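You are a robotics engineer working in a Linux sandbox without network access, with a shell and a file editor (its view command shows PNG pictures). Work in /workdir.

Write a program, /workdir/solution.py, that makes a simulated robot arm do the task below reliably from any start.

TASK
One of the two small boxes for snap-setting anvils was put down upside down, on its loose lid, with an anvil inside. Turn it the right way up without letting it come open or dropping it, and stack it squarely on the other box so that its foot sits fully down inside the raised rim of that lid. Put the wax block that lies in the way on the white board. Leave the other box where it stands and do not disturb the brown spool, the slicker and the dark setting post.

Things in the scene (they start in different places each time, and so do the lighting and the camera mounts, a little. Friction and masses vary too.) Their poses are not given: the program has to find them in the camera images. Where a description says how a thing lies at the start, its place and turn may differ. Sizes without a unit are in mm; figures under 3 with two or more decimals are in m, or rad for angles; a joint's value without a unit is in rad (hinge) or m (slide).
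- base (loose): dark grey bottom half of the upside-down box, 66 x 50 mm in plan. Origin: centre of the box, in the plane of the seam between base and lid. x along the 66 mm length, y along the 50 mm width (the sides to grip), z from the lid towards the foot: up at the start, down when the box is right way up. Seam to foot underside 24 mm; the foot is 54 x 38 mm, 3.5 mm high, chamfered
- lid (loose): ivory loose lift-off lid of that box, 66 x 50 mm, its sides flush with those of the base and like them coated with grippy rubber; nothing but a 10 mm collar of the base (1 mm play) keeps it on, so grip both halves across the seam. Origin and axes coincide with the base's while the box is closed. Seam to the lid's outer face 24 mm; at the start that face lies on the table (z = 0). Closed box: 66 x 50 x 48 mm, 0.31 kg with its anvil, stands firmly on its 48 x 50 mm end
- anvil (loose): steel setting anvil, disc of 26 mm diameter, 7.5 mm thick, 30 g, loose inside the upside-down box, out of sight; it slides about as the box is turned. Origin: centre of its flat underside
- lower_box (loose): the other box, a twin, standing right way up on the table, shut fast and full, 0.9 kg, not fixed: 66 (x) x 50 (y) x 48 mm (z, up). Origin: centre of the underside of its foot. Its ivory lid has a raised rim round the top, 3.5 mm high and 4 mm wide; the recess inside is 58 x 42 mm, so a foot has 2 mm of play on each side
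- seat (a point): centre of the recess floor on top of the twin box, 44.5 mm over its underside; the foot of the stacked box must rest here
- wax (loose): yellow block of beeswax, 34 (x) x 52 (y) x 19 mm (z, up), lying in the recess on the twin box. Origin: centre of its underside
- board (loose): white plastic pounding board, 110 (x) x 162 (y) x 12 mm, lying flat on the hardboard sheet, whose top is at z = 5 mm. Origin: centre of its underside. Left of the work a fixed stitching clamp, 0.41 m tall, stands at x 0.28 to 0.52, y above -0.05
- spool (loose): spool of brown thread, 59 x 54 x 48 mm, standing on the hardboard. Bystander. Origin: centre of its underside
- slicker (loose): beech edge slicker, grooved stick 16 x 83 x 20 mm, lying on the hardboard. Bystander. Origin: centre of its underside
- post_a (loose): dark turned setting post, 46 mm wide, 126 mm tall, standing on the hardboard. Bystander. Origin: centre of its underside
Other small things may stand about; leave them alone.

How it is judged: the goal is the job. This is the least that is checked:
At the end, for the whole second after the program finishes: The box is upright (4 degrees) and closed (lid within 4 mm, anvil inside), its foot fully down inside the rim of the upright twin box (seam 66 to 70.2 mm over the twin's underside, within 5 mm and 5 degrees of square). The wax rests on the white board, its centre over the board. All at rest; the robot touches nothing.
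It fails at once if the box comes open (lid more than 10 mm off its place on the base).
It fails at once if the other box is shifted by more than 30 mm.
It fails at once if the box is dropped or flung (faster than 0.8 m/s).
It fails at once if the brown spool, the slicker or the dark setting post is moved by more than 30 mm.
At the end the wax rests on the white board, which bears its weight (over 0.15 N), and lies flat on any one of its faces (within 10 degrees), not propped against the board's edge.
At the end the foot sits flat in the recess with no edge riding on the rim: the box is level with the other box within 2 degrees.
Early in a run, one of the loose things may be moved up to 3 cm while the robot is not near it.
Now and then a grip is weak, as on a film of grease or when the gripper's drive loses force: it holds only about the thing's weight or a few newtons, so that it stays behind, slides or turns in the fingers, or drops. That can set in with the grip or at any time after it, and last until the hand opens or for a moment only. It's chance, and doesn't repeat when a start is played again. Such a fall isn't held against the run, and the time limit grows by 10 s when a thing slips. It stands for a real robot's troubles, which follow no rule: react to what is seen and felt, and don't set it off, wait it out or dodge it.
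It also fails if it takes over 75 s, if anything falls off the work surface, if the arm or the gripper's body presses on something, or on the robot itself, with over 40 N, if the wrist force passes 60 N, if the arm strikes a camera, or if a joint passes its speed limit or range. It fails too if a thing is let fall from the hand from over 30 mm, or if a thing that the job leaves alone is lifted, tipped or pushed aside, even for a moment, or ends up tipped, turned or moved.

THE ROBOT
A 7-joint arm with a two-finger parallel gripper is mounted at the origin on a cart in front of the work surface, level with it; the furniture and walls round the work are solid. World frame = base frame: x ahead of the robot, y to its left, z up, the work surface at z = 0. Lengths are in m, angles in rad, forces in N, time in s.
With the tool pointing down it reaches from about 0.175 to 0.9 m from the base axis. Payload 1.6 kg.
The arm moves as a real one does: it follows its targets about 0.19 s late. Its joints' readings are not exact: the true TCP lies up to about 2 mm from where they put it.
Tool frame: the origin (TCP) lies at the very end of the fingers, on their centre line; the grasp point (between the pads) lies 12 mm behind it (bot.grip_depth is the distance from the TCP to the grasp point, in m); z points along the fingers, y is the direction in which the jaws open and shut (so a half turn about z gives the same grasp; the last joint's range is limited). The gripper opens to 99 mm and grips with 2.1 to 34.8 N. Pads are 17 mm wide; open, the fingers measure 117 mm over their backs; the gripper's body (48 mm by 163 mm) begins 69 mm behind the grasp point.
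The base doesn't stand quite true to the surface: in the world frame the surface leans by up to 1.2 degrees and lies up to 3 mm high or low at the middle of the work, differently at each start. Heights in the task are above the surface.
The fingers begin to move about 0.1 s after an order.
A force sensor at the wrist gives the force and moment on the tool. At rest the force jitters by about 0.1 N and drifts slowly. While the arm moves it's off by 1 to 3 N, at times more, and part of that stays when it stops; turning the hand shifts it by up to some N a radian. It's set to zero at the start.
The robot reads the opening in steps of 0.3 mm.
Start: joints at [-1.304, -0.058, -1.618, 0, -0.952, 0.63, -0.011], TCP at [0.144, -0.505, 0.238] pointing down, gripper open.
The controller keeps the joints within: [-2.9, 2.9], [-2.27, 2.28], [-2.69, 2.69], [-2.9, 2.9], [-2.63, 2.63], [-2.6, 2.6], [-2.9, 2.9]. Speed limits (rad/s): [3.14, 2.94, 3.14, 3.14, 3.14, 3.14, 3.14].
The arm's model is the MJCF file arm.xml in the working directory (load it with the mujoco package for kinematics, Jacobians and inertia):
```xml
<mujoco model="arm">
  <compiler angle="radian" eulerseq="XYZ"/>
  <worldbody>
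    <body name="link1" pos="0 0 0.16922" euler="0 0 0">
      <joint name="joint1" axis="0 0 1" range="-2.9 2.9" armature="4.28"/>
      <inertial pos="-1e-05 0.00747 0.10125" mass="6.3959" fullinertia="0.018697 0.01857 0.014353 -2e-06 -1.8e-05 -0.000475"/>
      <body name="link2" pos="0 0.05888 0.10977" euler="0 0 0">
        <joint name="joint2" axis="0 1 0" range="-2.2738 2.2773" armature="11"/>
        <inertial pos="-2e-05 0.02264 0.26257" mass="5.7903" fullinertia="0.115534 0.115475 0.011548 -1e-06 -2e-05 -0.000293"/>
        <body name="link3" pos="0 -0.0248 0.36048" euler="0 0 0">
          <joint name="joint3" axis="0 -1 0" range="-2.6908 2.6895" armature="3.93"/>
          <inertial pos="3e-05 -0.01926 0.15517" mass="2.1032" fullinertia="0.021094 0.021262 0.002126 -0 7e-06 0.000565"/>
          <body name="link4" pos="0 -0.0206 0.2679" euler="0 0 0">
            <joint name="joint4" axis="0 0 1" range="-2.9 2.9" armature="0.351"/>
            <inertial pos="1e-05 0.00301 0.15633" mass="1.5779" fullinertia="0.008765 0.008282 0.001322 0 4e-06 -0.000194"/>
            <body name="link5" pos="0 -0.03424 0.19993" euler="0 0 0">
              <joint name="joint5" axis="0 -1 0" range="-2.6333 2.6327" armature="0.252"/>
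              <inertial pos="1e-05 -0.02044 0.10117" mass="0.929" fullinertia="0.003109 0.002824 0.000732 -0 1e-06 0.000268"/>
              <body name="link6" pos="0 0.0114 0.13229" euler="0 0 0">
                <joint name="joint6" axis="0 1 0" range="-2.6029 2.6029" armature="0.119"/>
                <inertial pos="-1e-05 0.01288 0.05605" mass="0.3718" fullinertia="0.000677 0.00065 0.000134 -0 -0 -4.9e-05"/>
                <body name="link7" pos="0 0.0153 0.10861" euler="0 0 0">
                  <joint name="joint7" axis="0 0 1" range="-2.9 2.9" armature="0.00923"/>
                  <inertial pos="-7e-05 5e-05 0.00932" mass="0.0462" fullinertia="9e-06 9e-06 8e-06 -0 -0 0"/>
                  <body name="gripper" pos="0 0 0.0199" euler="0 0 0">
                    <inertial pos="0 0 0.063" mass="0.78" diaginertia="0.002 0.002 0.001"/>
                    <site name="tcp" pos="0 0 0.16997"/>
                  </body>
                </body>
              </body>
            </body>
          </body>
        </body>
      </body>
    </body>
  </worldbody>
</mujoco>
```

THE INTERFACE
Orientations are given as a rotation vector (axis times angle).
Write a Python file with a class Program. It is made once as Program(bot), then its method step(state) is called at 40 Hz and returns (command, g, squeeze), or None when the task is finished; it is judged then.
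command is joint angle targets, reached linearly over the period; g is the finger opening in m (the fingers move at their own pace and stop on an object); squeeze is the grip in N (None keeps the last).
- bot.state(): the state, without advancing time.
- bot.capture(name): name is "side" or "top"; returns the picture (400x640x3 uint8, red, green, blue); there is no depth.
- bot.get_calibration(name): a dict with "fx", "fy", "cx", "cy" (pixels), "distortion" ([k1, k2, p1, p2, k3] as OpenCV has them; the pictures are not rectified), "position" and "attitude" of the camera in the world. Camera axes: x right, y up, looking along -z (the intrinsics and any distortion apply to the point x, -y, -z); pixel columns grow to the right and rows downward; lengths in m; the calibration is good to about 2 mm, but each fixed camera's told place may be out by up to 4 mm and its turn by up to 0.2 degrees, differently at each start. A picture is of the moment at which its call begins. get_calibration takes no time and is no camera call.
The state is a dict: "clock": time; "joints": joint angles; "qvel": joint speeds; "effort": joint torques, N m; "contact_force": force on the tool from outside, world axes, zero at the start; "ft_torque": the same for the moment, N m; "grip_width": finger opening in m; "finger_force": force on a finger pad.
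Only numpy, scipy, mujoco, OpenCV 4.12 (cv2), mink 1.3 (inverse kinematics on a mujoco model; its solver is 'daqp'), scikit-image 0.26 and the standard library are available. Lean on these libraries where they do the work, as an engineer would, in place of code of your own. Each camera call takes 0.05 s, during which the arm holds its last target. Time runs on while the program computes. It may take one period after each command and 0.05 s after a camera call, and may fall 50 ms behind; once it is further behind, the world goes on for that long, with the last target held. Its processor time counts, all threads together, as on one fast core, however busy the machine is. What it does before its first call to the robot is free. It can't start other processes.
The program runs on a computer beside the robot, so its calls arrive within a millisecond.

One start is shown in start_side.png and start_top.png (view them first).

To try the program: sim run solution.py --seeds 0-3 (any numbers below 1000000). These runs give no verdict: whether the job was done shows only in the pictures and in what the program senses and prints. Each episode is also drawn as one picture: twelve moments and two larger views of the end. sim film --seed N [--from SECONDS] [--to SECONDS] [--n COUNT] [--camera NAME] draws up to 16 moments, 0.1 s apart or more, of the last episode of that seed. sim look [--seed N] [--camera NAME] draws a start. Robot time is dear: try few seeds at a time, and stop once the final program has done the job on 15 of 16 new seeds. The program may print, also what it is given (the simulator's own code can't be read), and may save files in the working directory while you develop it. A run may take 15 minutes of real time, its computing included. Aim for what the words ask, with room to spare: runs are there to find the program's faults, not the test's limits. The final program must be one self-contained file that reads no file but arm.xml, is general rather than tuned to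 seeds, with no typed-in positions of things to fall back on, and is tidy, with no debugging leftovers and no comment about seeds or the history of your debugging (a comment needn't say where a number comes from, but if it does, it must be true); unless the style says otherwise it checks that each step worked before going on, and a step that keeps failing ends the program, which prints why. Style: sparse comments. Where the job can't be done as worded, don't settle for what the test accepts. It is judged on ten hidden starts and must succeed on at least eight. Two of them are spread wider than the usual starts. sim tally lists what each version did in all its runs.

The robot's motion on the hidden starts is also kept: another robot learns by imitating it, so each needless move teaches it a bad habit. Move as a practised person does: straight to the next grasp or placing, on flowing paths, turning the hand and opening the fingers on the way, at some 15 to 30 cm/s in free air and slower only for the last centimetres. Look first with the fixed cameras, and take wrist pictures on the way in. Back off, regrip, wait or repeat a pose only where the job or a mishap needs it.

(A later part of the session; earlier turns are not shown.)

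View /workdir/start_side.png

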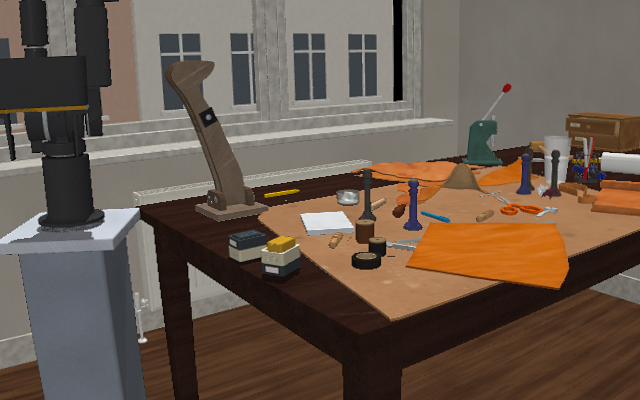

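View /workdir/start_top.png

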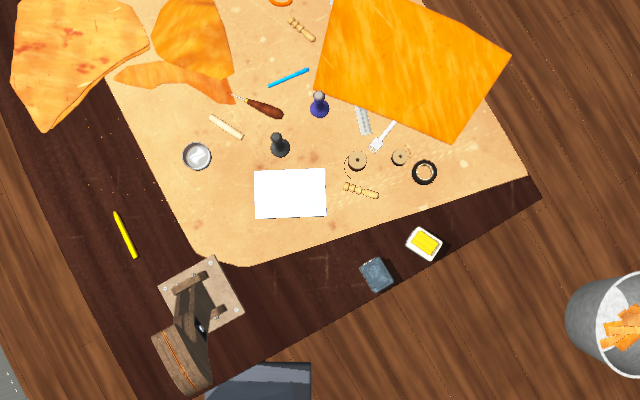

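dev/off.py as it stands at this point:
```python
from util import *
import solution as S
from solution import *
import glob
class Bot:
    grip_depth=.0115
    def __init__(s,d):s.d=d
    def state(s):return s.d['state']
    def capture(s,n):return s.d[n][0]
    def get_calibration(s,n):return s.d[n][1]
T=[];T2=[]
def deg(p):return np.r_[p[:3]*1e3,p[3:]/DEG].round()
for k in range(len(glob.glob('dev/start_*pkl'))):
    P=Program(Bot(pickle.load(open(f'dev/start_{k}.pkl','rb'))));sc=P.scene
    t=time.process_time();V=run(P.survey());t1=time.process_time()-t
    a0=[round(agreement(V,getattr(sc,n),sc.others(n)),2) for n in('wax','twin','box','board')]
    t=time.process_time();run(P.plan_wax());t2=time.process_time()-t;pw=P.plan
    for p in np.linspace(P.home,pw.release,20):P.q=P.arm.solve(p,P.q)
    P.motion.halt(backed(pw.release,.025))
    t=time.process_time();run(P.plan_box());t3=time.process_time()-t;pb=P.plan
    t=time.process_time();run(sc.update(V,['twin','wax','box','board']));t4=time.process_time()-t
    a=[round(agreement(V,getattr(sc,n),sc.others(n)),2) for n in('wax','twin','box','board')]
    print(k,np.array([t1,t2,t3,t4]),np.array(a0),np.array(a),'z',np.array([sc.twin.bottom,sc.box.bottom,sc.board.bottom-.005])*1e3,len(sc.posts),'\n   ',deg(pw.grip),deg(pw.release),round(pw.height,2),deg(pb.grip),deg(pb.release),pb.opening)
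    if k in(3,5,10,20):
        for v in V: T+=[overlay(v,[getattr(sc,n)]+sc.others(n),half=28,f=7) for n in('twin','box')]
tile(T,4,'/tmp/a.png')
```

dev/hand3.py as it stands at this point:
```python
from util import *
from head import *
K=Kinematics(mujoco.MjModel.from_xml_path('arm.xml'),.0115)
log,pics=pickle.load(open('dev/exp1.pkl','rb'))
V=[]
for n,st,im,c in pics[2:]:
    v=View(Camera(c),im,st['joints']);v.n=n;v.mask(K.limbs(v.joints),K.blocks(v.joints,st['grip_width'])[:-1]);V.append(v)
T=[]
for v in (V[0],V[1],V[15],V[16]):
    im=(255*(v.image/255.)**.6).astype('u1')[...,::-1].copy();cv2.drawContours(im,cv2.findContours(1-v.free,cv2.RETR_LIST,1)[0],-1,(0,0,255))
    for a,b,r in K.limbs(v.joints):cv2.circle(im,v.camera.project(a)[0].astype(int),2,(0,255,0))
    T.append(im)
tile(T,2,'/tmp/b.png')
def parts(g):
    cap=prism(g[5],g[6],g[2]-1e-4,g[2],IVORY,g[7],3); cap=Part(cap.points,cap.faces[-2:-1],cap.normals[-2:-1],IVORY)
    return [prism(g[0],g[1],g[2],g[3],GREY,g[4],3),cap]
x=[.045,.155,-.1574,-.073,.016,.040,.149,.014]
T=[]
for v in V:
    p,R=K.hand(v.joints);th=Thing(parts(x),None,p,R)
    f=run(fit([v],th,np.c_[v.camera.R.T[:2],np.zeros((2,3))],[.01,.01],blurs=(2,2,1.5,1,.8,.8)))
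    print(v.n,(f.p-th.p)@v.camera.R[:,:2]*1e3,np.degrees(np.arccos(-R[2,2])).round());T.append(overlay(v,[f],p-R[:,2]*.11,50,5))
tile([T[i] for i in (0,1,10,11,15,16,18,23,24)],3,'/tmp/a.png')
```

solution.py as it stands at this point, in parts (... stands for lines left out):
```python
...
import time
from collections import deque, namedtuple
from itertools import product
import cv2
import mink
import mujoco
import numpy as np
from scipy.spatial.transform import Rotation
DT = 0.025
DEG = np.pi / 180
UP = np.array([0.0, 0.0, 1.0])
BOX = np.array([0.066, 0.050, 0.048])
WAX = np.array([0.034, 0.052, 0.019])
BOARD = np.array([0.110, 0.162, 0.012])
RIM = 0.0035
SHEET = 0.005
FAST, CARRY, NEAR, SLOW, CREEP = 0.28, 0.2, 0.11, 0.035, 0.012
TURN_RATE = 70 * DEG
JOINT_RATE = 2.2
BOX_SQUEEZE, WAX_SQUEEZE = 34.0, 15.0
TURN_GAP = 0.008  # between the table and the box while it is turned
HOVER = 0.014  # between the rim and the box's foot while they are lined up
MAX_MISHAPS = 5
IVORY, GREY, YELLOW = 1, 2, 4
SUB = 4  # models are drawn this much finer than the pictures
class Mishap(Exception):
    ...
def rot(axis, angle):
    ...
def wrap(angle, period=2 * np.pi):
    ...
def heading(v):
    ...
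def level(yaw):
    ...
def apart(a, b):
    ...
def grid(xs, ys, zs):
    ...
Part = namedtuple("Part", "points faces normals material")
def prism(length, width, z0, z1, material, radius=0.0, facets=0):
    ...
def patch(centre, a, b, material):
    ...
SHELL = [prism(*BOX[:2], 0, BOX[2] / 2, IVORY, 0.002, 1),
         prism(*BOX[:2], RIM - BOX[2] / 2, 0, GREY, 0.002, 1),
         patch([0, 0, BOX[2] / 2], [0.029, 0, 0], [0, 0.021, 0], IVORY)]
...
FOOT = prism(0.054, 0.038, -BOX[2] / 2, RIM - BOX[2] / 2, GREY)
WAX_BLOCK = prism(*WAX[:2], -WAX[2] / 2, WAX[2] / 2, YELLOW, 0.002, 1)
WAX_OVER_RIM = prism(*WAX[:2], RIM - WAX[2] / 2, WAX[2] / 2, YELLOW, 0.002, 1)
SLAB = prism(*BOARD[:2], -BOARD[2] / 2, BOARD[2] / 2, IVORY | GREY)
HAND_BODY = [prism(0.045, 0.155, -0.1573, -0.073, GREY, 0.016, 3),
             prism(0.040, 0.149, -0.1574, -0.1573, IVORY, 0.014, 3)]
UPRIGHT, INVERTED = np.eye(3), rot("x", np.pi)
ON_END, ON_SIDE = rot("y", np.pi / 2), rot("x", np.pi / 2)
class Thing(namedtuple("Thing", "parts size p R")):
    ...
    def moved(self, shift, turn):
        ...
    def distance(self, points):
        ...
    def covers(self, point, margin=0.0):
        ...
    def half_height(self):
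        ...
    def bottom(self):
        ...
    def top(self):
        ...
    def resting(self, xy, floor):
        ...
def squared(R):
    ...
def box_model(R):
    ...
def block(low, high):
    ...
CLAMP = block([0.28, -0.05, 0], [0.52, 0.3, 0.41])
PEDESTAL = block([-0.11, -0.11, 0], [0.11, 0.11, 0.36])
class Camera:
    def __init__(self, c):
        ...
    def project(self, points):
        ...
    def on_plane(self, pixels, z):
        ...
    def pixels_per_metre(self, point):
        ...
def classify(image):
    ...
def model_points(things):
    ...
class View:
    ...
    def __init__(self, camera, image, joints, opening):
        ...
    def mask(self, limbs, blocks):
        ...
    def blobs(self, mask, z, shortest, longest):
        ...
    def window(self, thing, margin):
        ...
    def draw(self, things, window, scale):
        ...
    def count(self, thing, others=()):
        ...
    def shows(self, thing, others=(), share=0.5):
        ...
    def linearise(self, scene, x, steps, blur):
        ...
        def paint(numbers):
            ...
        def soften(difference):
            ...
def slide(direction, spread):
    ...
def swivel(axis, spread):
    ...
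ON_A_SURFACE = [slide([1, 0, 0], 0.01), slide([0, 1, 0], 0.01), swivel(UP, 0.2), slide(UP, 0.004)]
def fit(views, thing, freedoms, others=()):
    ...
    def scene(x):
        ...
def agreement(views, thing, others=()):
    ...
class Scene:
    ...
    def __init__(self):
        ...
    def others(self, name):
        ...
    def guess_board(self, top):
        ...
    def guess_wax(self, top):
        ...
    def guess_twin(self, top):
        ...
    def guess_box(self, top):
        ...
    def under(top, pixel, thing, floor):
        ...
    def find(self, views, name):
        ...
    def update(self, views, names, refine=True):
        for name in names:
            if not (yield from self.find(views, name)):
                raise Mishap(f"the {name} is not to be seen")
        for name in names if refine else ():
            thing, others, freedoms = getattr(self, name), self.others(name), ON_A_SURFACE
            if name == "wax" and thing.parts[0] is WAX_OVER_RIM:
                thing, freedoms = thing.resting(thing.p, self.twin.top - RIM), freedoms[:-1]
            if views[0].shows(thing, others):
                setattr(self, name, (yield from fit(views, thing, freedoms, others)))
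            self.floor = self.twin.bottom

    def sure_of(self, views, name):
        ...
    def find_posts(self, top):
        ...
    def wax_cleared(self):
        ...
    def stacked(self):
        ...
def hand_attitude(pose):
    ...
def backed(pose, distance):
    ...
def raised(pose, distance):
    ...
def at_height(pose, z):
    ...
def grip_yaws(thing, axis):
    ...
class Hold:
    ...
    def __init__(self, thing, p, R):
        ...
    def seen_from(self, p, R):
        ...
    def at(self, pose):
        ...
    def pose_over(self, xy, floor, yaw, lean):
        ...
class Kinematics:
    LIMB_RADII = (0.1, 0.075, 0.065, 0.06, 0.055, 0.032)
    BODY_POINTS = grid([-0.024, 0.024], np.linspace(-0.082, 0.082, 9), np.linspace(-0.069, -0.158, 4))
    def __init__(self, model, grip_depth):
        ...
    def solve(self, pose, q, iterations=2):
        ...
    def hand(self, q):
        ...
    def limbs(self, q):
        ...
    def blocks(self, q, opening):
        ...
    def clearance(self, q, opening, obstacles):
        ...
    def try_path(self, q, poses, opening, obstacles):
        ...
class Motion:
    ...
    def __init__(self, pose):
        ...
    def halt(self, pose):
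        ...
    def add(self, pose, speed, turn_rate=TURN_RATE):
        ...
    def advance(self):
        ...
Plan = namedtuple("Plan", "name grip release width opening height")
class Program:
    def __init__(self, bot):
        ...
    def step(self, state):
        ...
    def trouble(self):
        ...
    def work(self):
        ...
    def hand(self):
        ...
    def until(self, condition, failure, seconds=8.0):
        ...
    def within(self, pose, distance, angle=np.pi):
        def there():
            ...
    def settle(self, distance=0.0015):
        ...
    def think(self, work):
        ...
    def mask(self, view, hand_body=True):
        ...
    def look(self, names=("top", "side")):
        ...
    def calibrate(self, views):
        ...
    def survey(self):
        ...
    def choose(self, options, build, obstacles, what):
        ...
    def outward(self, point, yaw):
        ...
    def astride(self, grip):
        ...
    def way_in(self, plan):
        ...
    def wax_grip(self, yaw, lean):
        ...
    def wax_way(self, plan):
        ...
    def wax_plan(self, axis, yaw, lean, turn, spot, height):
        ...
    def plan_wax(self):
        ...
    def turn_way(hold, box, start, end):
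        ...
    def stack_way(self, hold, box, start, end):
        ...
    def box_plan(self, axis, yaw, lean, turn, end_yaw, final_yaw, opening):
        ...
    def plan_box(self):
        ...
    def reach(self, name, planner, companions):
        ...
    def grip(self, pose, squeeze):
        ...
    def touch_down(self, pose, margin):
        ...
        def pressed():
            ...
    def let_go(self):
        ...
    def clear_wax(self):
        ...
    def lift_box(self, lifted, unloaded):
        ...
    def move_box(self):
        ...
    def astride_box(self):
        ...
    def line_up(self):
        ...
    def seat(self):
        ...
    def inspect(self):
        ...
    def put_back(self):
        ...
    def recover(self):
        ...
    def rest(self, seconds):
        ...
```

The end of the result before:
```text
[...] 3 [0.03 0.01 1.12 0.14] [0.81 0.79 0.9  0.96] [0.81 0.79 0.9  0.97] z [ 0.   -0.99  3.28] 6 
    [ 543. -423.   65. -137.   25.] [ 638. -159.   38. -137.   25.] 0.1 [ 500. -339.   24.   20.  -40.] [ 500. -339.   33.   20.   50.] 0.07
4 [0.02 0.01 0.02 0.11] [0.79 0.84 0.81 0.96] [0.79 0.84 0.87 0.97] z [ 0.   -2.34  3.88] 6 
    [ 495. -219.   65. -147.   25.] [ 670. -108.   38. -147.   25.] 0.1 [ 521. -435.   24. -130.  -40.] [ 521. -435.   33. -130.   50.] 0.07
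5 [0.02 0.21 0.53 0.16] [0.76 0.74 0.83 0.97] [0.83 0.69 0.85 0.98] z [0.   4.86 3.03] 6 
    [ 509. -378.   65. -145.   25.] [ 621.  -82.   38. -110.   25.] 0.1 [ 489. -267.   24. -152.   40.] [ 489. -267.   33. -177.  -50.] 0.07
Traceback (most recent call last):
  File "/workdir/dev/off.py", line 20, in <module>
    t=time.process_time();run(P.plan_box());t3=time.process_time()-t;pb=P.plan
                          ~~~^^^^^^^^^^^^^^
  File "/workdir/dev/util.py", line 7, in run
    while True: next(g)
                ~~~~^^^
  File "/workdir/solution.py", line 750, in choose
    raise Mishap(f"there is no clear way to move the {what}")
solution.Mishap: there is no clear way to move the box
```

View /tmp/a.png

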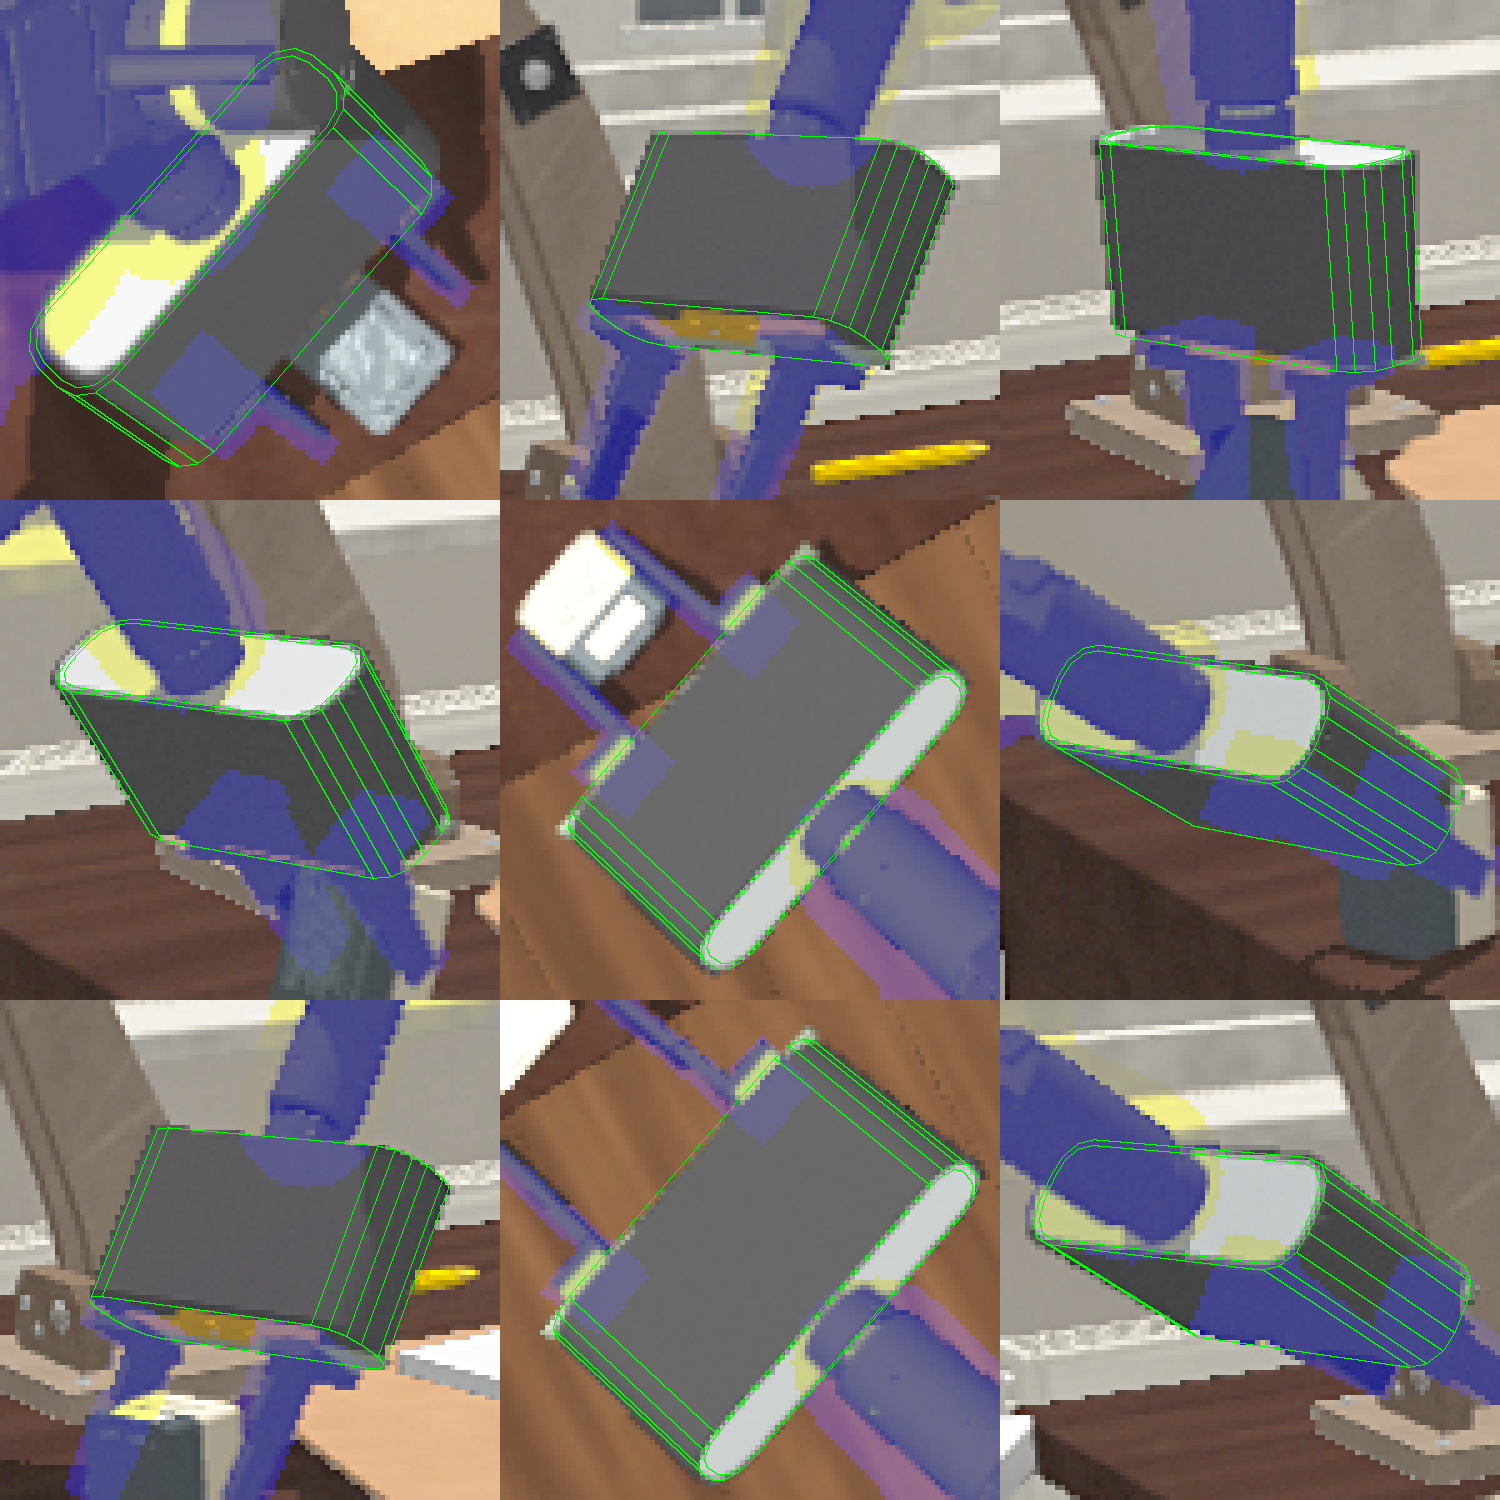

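```bash
cd /workdir; sed -i 's/            if views\[0\].shows(thing, others):/            if views[0].shows(thing):/' solution.py; cat > dev/diag.py <<'E'
exec(open('dev/off.py').read().split('T=[]')[0])
def deg(p):return np.r_[p[:3]*1e3,p[3:]/DEG].round()
for k in (0,1,3,5,6,17,19):
    P=Program(Bot(pickle.load(open(f'dev/start_{k}.pkl','rb'))));sc=P.scene
    V=run(P.survey());run(P.plan_wax());pw=P.plan
    for p in np.linspace(P.home,pw.release,20):P.q=P.arm.solve(p,P.q)
    P.motion.halt(backed(pw.release,.025))
    y=min(grip_yaws(sc.box,1));fy=min(grip_yaws(sc.twin,1))
    plan,path=P.box_plan(1,y,50*DEG,np.pi/2,y,fy,.02);q=P.q;a=P.motion.pose
    print(k,[ (deg(p.p)[:2],(p.size*1e3).round()[:2]) for p in sc.posts])
    for b in path:
        for p in np.linspace(a,b,6):q=P.arm.solve(p,q,3)
        a=b;L=P.arm.limbs(q)
        print('  ',deg(b),np.array([P.arm.clearance(q,.07,o) for o in([],[CLAMP],[sc.twin],sc.posts)])*1e3,q,L[6][1]*1e3)
    if k==0:
        T=[]
        for v in V:
            im=v.image[...,::-1].copy()
            for lo,hi in (([0.28,-.05,0],[.52,.12,.41]),):
                c=grid(*zip(lo,hi));u=v.camera.project(c).astype(int)
                for i in range(8):
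                    for j in (1,2,4): cv2.line(im,u[i],u[i^j],(0,255,0))
            T.append(cv2.resize(im[:,100:400],None,fx=2.5,fy=2.5))
        tile(T,2,'/tmp/b.png')
E
python dev/diag.py
```

View /tmp/b.png

```text
0 [(array([328.,  82.]), array([88., 58.])), (array([412.,  94.]), array([72., 58.])), (array([405.,  50.]), array([123.,  58.])), (array([ 770., -132.]), array([66., 58.])), (array([ 866., -210.]), array([58., 58.]))]
   [ 636.  -27.  105. -105.   18.] [399.21  24.66 349.47  41.52] [-0.25  0.31 -1.54  0.34 -0.8   0.5   1.49] [557.66 -91.18 502.6 ]
   [ 502. -214.  116. -131.  -40.] [348.39  17.93 174.09 125.2 ] [-0.04  0.42 -1.51 -0.53 -0.96  0.72  2.31] [579.99  20.25 429.01]
   [ 477. -244.   70. -131.  -40.] [327.6  -17.89 137.59 128.72] [-0.09  0.43 -1.59 -0.55 -0.94  0.63  2.32] [565.59  -7.16 385.28]
   [ 452. -273.   24. -131.  -40.] [310.22 -25.45 117.32 150.22] [-0.14  0.46 -1.66 -0.58 -0.9   0.56  2.33] [549.13 -35.39 340.65]
   [ 452. -273.   48. -131.    5.] [290.61 113.85 102.35 227.16] [-0.62  0.13 -1.83  0.09 -0.82  0.35  1.62] [ 419.05 -238.09  461.39]
   [ 452. -273.   41. -131.   50.] [284.27 183.3   77.34 254.61] [-1.11  0.37 -1.83  0.79 -0.87  0.56  0.85] [ 268.56 -451.75  357.97]
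   [ 452. -273.   33. -131.   50.] [284.27 183.3   75.78 254.61] [-1.11  0.39 -1.83  0.79 -0.87  0.55  0.84] [ 269.28 -453.08  350.07]
   [ 452. -273.   33. -131.  -40.] [310.22 -21.72 118.43 150.22] [-0.15  0.43 -1.68 -0.58 -0.86  0.61  2.32] [543.28 -36.2  348.89]
   [ 452. -273.   49. -131.  -10.] [297.14  70.82 111.76 208.32] [-0.43  0.17 -1.8  -0.18 -0.81  0.41  1.91] [ 464.06 -159.91  446.51]
   [ 452. -273.   45. -131.   20.] [275.73 145.93  91.56 241.44] [-0.81  0.14 -1.87  0.37 -0.79  0.4   1.32] [ 365.2  -314.62  448.15]
   [ 549. -442.   94. -102.   50.] [496.56 160.64  34.28 310.3 ] [-1.    0.99 -0.79  0.63 -0.88  1.1   0.85] [ 448.83 -619.53  401.68]
   [ 554. -452.   70. -100.   50.] [509.98 163.6   20.69 313.93] [-1.    1.11 -0.64  0.62 -0.97  1.06  0.85] [ 462.05 -638.15  380.05]
1 [(array([307.,  82.]), array([61., 58.])), (array([406.,  98.]), array([67., 58.])), (array([400.,  55.]), array([115.,  58.])), (array([ 750., -152.]), array([63., 58.])), (array([ 858., -205.]), array([58., 58.]))]
   [ 618. -117.  105. -128.   18.] [356.15  36.81 156.06  51.72] [-0.39  0.23 -1.65  0.33 -0.76  0.44  1.73] [ 509.59 -156.1   501.45]
   [ 552. -355.  116. -107.  -40.] [406.91  -0.32  93.43 128.86] [-0.2   0.4  -1.57 -0.72 -0.81  0.52  1.9 ] [559.01 -71.77 411.1 ]
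   [ 540. -392.   70. -107.  -40.] [400.42  22.14  67.39 141.91] [-0.26  0.46 -1.59 -0.75 -0.78  0.46  1.92] [ 555.36 -107.07  367.26]
   [ 529. -429.   24. -107.  -40.] [396.57  22.9   59.85 149.13] [-0.32  0.53 -1.59 -0.78 -0.74  0.4   1.93] [ 550.34 -142.96  322.85]
   [ 529. -429.   48. -107.    5.] [434.89 143.88 128.97 276.73] [-0.73  0.53 -1.35  0.08 -0.77  0.53  1.11] [ 499.35 -385.01  453.64]
   [ 529. -429.   41. -107.   50.] [466.8  168.91 124.89 286.07] [-1.03  0.96 -0.93  0.64 -0.93  0.93  0.82] [ 419.58 -619.03  355.79]
   [ 529. -429.   33. -107.   50.] [466.8  170.11 124.9  286.07] [-1.04  1.   -0.89  0.63 -0.99  0.87  0.83] [ 420.89 -626.54  349.17]
   [ 529. -429.   33. -107.  -40.] [412.24  23.    65.68 154.69] [-0.31  0.55 -1.54 -0.77 -0.89  0.28  1.92] [ 566.29 -139.54  332.03]
   [ 529. -429.   49. -107.  -10.] [421.24 123.77 111.54 250.74] [-0.6   0.48 -1.42 -0.18 -0.82  0.38  1.34] [ 529.31 -299.6   442.9 ]
   [ 529. -429.   45. -107.   20.] [450.87 157.17 126.83 288.22] [-0.86  0.65 -1.2   0.3  -0.87  0.61  0.96] [ 475.52 -476.4   443.87]
   [ 471. -249.   94. -128.   50.] [287.06 160.3   33.63 220.93] [-1.07  0.31 -1.79  0.79 -1.02  0.48  0.93] [ 288.84 -441.85  408.96]
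   [ 467. -239.   70. -130.   50.] [274.95 149.19  20.7  221.03] [-1.06  0.3  -1.86  0.81 -0.95  0.49  0.9 ] [ 282.44 -425.94  385.65]
3 [(array([230., 593.]), array([63., 58.])), (array([329.,  81.]), array([94., 58.])), (array([413.,  95.]), array([68., 58.])), (array([405.,  51.]), array([123.,  58.])), (array([ 793., -116.]), array([71., 58.])), (array([ 866., -209.]), array([58., 58.]))]
   [ 624. -180.  105. -139.   18.] [359.85  84.98 183.36 113.1 ] [-0.47  0.25 -1.62  0.32 -0.74  0.42  1.85] [ 503.9  -200.08  500.33]
   [ 572. -312.  116. -160.  -40.] [464.36  42.23  69.27 138.74] [-0.28  0.82 -0.93 -0.42 -0.93  1.03  2.47] [ 706.96 -152.43  427.92]
   [ 536. -325.   70. -160.  -40.] [435.91  37.16  16.12 154.86] [-0.3   0.81 -1.02 -0.42 -1.01  0.86  2.48] [ 690.9  -167.55  389.92]
   [ 500. -339.   24. -160.  -40.] [409.13  34.4   14.13 155.06] [-0.33  0.81 -1.13 -0.43 -1.02  0.74  2.5 ] [ 668.81 -183.13  347.78]
   [ 500. -339.   48. -160.    5.] [358.52 133.05  22.27 278.08] [-0.65  0.31 -1.62  0.08 -0.89  0.28  2.11] [ 464.71 -294.18  462.45]
   [ 500. -339.   41. -160.   50.] [260.16 193.22  20.5  260.16] [-1.14  0.29 -1.97  1.03 -0.82  0.27  1.04] [ 231.63 -426.09  349.75]
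   [ 500. -339.   33. -160.   50.] [255.28 190.29  20.49 255.28] [-1.13  0.3  -1.98  1.05 -0.77  0.31  1.03] [ 233.2  -421.54  342.89]
   [ 500. -339.   33. -160.  -40.] [409.12  39.14  17.47 160.13] [-0.34  0.76 -1.19 -0.43 -0.89  0.86  2.5 ] [ 654.12 -181.87  353.96]
   [ 500. -339.   49. -160.  -10.] [383.67 109.81  22.89 264.93] [-0.52  0.41 -1.5  -0.14 -0.86  0.48  2.31] [ 531.42 -247.7   448.24]
   [ 500. -339.   45. -160.   20.] [301.45 153.77  21.34 283.7 ] [-0.81  0.21 -1.79  0.38 -0.77  0.26  1.8 ] [ 381.94 -335.34  446.81]
   [ 542. -417.   94. -139.   50.] [422.5  203.63  35.1  325.92] [-1.1   0.58 -1.42  0.84 -0.85  0.62  1.08] [ 319.27 -548.87  405.16]
   [ 544. -422.   70. -137.   50.] [436.44 197.62  20.7  325.87] [-1.1   0.65 -1.38  0.84 -0.86  0.61  1.05] [ 326.98 -561.69  382.34]
5 [(array([204., 564.]), array([58., 58.])), (array([326.,  95.]), array([66., 58.])), (array([406.,  96.]), array([74., 58.])), (array([397.,  51.]), array([123.,  58.])), (array([ 775., -112.]), array([66., 58.])), (array([ 856., -209.]), array([58., 58.]))]
   [ 611. -106.  105. -114.   18.] [369.92  27.11 234.28  66.89] [-0.38  0.26 -1.6   0.34 -0.8   0.48  1.52] [ 522.93 -158.28  503.11]
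   [ 557. -230.  116. -152.  -40.] [423.25  30.01  99.83 117.86] [-0.15  0.68 -1.13 -0.41 -0.96  0.94  2.49] [678.45 -53.8  433.17]
   [ 523. -248.   70. -152.  -40.] [394.46  10.28  49.41 122.55] [-0.18  0.68 -1.22 -0.42 -1.    0.8   2.5 ] [661.88 -71.52 392.66]
   [ 489. -267.   24. -152.  -40.] [367.47  -4.1   35.81 106.45] [-0.21  0.68 -1.32 -0.43 -1.    0.7   2.51] [640.38 -90.09 349.31]
   [ 489. -267.   48. -152.    5.] [316.77 108.92  35.99 205.67] [-0.56  0.19 -1.77  0.08 -0.86  0.28  2.06] [ 450.68 -226.82  462.51]
   [ 489. -267.   41. -152.   50.] [225.49 161.62  19.24 225.49] [-1.09  0.21 -2.06  1.   -0.81  0.33  0.99] [ 238.27 -385.5   351.67]
   [ 489. -267.   33. -152.   50.] [222.21 161.62  11.43 222.21] [-1.08  0.22 -2.07  1.01 -0.77  0.36  0.98] [ 239.35 -382.65  344.48]
   [ 489. -267.   33. -152.  -40.] [367.47   1.64  35.81 113.12] [-0.22  0.64 -1.37 -0.43 -0.89  0.8   2.51] [627.38 -90.43 356.34]
   [ 489. -267.   49. -152.  -10.] [342.25  82.96  36.23 196.96] [-0.41  0.29 -1.65 -0.14 -0.85  0.46  2.28] [ 512.15 -171.9   448.9 ]
   [ 489. -267.   45. -152.   20.] [260.11 126.99  35.79 214.47] [-0.74  0.1  -1.91  0.38 -0.76  0.28  1.73] [ 374.7  -279.17  447.26]
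   [ 507. -372.   94. -148.   50.] [333.82 209.    34.82 307.83] [-1.13  0.37 -1.73  0.9  -0.81  0.52  1.08] [ 265.03 -480.58  405.61]
   [ 509. -378.   70. -147.   50.] [343.37 206.51  20.7  310.95] [-1.13  0.42 -1.71  0.9  -0.81  0.51  1.05] [ 268.32 -491.62  382.57]
6 [(array([155., 551.]), array([110.,  58.])), (array([348., 104.]), array([58., 58.])), (array([409.,  94.]), array([71., 58.])), (array([401.,  49.]), array([126.,  59.])), (array([ 862., -211.]), array([58., 58.])), (array([ 924., -117.]), array([79., 58.]))]
   [ 678. -129.  105. -138.   18.] [398.5   83.36 255.1  105.13] [-0.35  0.34 -1.51  0.31 -0.74  0.42  1.94] [ 553.35 -154.45  498.49]
   [ 466. -115.  116. -125.  -40.] [304.02 -62.58 244.7   38.97] [ 0.14  0.3  -1.64 -0.49 -1.02  0.68  2.39] [524.64 120.67 434.85]
   [ 443. -146.   70. -125.  -40.] [281.67 -54.43 212.47  39.12] [ 0.09  0.31 -1.74 -0.51 -0.97  0.61  2.4 ] [510.57  91.95 390.18]
   [ 421. -178.   24. -125.  -40.] [259.32 -69.35 188.29  52.57] [ 0.04  0.33 -1.82 -0.54 -0.92  0.55  2.42] [495.65  62.61 345.03]
   [ 421. -178.   48. -125.    5.] [228.19  65.58 165.21 134.32] [-0.49 -0.07 -2.03  0.09 -0.84  0.33  1.67] [ 384.78 -148.18  462.3 ]
   [ 421. -178.   41. -125.   50.] [211.08  90.29 137.62 159.71] [-1.05  0.2  -2.05  0.78 -0.86  0.56  0.8 ] [ 257.55 -373.84  358.8 ]
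   [ 421. -178.   33. -125.   50.] [211.08  90.29 135.63 159.71] [-1.05  0.22 -2.05  0.78 -0.86  0.55  0.78] [ 258.49 -375.55  350.82]
   [ 421. -178.   33. -125.  -40.] [259.32 -76.63 190.6   52.57] [ 0.03  0.3  -1.84 -0.54 -0.87  0.61  2.41] [488.37  60.4  353.38]
   [ 421. -178.   49. -125.  -10.] [239.37  -3.68 175.78 116.  ] [-0.27 -0.01 -1.99 -0.17 -0.82  0.4   1.98] [420.12 -66.96 447.69]
   [ 421. -178.   45. -125.   20.] [202.78  81.02 154.23 149.49] [-0.71 -0.06 -2.08  0.38 -0.79  0.39  1.33] [ 338.2  -228.    448.44]
   [ 526. -410.   94. -139.   50.] [400.24 207.67  32.52 330.1 ] [-1.11  0.53 -1.51  0.84 -0.77  0.68  1.06] [ 304.41 -532.23  405.12]
   [ 532. -423.   70. -140.   50.] [417.53 204.66  20.7  334.05] [-1.12  0.6  -1.46  0.85 -0.81  0.62  1.05] [ 308.6  -550.6   382.25]
17 [(array([323.,  86.]), array([99., 58.])), (array([409.,  98.]), array([67., 58.])), (array([398.,  53.]), array([124.,  60.])), (array([ 860., -208.]), array([58., 58.]))]
   [ 646. -178.  105. -121.   18.] [407.75 101.83 198.94 119.68] [-0.46  0.38 -1.45  0.34 -0.8   0.49  1.56] [ 548.7  -219.62  501.63]
   [ 455. -135.  116. -153.  -40.] [312.84 -25.11 188.04  56.1 ] [-0.04  0.43 -1.46 -0.33 -1.06  0.81  2.65] [591.72  26.15 446.66]
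   [ 421. -153.   70. -153.  -40.] [278.51 -24.31 162.51  56.04] [-0.07  0.42 -1.58 -0.34 -1.04  0.72  2.66] [569.     9.63 402.58]
   [ 386. -170.   24. -153.  -40.] [245.32 -42.61 141.1   60.65] [-0.1   0.42 -1.69 -0.35 -1.    0.64  2.66] [543.95  -7.33 357.43]
   [ 386. -170.   48. -153.    5.] [193.02  38.55 157.68 113.45] [-0.5  -0.19 -2.14  0.08 -0.88  0.26  2.15] [ 345.96 -131.38  462.97]
   [ 386. -170.   41. -153.   50.] [98.07 63.28 98.07 98.07] [-1.22 -0.21 -2.47  0.95 -0.79  0.42  0.95] [ 136.95 -273.15  354.21]
   [ 386. -170.   33. -153.   50.] [97.51 63.28 97.51 97.51] [-1.22 -0.18 -2.48  0.96 -0.77  0.43  0.93] [ 137.89 -273.87  346.56]
   [ 386. -170.   33. -153.  -40.] [245.32 -39.49 142.24  60.65] [-0.1   0.38 -1.72 -0.35 -0.92  0.73  2.66] [532.33  -8.1  365.63]
   [ 386. -170.   49. -153.  -10.] [229.21   7.45 153.09 101.6 ] [-0.32 -0.04 -2.01 -0.13 -0.87  0.43  2.41] [408.57 -81.73 451.76]
   [ 386. -170.   45. -153.   20.] [122.06  47.02 122.06 122.06] [-0.73 -0.32 -2.3   0.37 -0.78  0.28  1.78] [ 269.17 -179.04  446.52]
   [ 522. -378.   94. -118.   50.] [414.71 187.28  32.87 302.37] [-1.04  0.65 -1.32  0.72 -0.79  0.89  0.92] [ 368.1  -545.76  406.65]
   [ 530. -390.   70. -116.   50.] [430.66 177.42  20.7  300.63] [-1.04  0.75 -1.21  0.7  -0.88  0.83  0.9 ] [ 385.47 -571.79  384.91]
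19 [(array([350., 106.]), array([58., 58.])), (array([403.,  73.]), array([128.,  92.])), (array([477.,  -7.]), array([63., 58.])), (array([ 794., -147.]), array([67., 58.])), (array([ 865., -205.]), array([58., 58.]))]
   [ 602. -106.  105. -131.   18.] [335.4   16.66 183.54  52.1 ] [-0.37  0.16 -1.72  0.33 -0.76  0.41  1.79] [ 489.99 -141.91  501.89]
   [ 533.  -95.  116. -139.  -40.] [382.89 -21.99 157.77  16.81] [ 0.09  0.53 -1.34 -0.4  -0.97  0.87  2.52] [617.48 104.77 437.77]
   [ 504. -121.   70. -139.  -40.] [353.94 -23.33 114.19 -11.57] [ 0.06  0.53 -1.44 -0.41 -0.99  0.75  2.53] [603.37  83.11 395.48]
   [ 475. -146.   24. -139.  -40.] [325.23 -29.97  87.5  -11.9 ] [ 0.02  0.53 -1.54 -0.43 -0.98  0.66  2.54] [585.53  59.9  351.22]
   [ 475. -146.   48. -139.    5.] [271.29  22.68  82.03  37.54] [-0.37  0.03 -1.94  0.09 -0.85  0.29  2.01] [ 430.39 -115.38  462.61]
   [ 475. -146.   41. -139.   50.] [173.89  53.39  41.9   66.58] [-0.96  0.09 -2.19  0.95 -0.81  0.4   0.93] [ 260.87 -313.95  353.82]
   [ 475. -146.   33. -139.   50.] [172.36  53.39  38.94  66.58] [-0.96  0.11 -2.19  0.96 -0.79  0.41  0.92] [ 261.66 -312.89  346.3 ]
   [ 475. -146.   33. -139.  -40.] [325.22 -40.7   87.5  -11.9 ] [ 0.02  0.5  -1.57 -0.43 -0.89  0.74  2.54] [574.85  57.25 358.97]
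   [ 475. -146.   49. -139.  -10.] [301.86  -5.36  89.34  20.67] [-0.2   0.14 -1.83 -0.15 -0.84  0.44  2.27] [478.9  -48.05 449.64]
   [ 475. -146.   45. -139.   20.] [209.17  35.2   66.6   54.78] [-0.57 -0.05 -2.07  0.39 -0.76  0.29  1.66] [ 368.82 -183.48  447.56]
   [ 505. -307.   94. -130.   50.] [347.35 194.99  34.27 231.31] [-1.05  0.4  -1.67  0.8  -0.83  0.67  0.97] [ 314.52 -469.1   408.59]
   [ 507. -316.   70. -129.   50.] [355.91 192.37  20.7  240.98] [-1.05  0.47 -1.63  0.8  -0.85  0.63  0.94] [ 320.44 -486.17  385.72]
```

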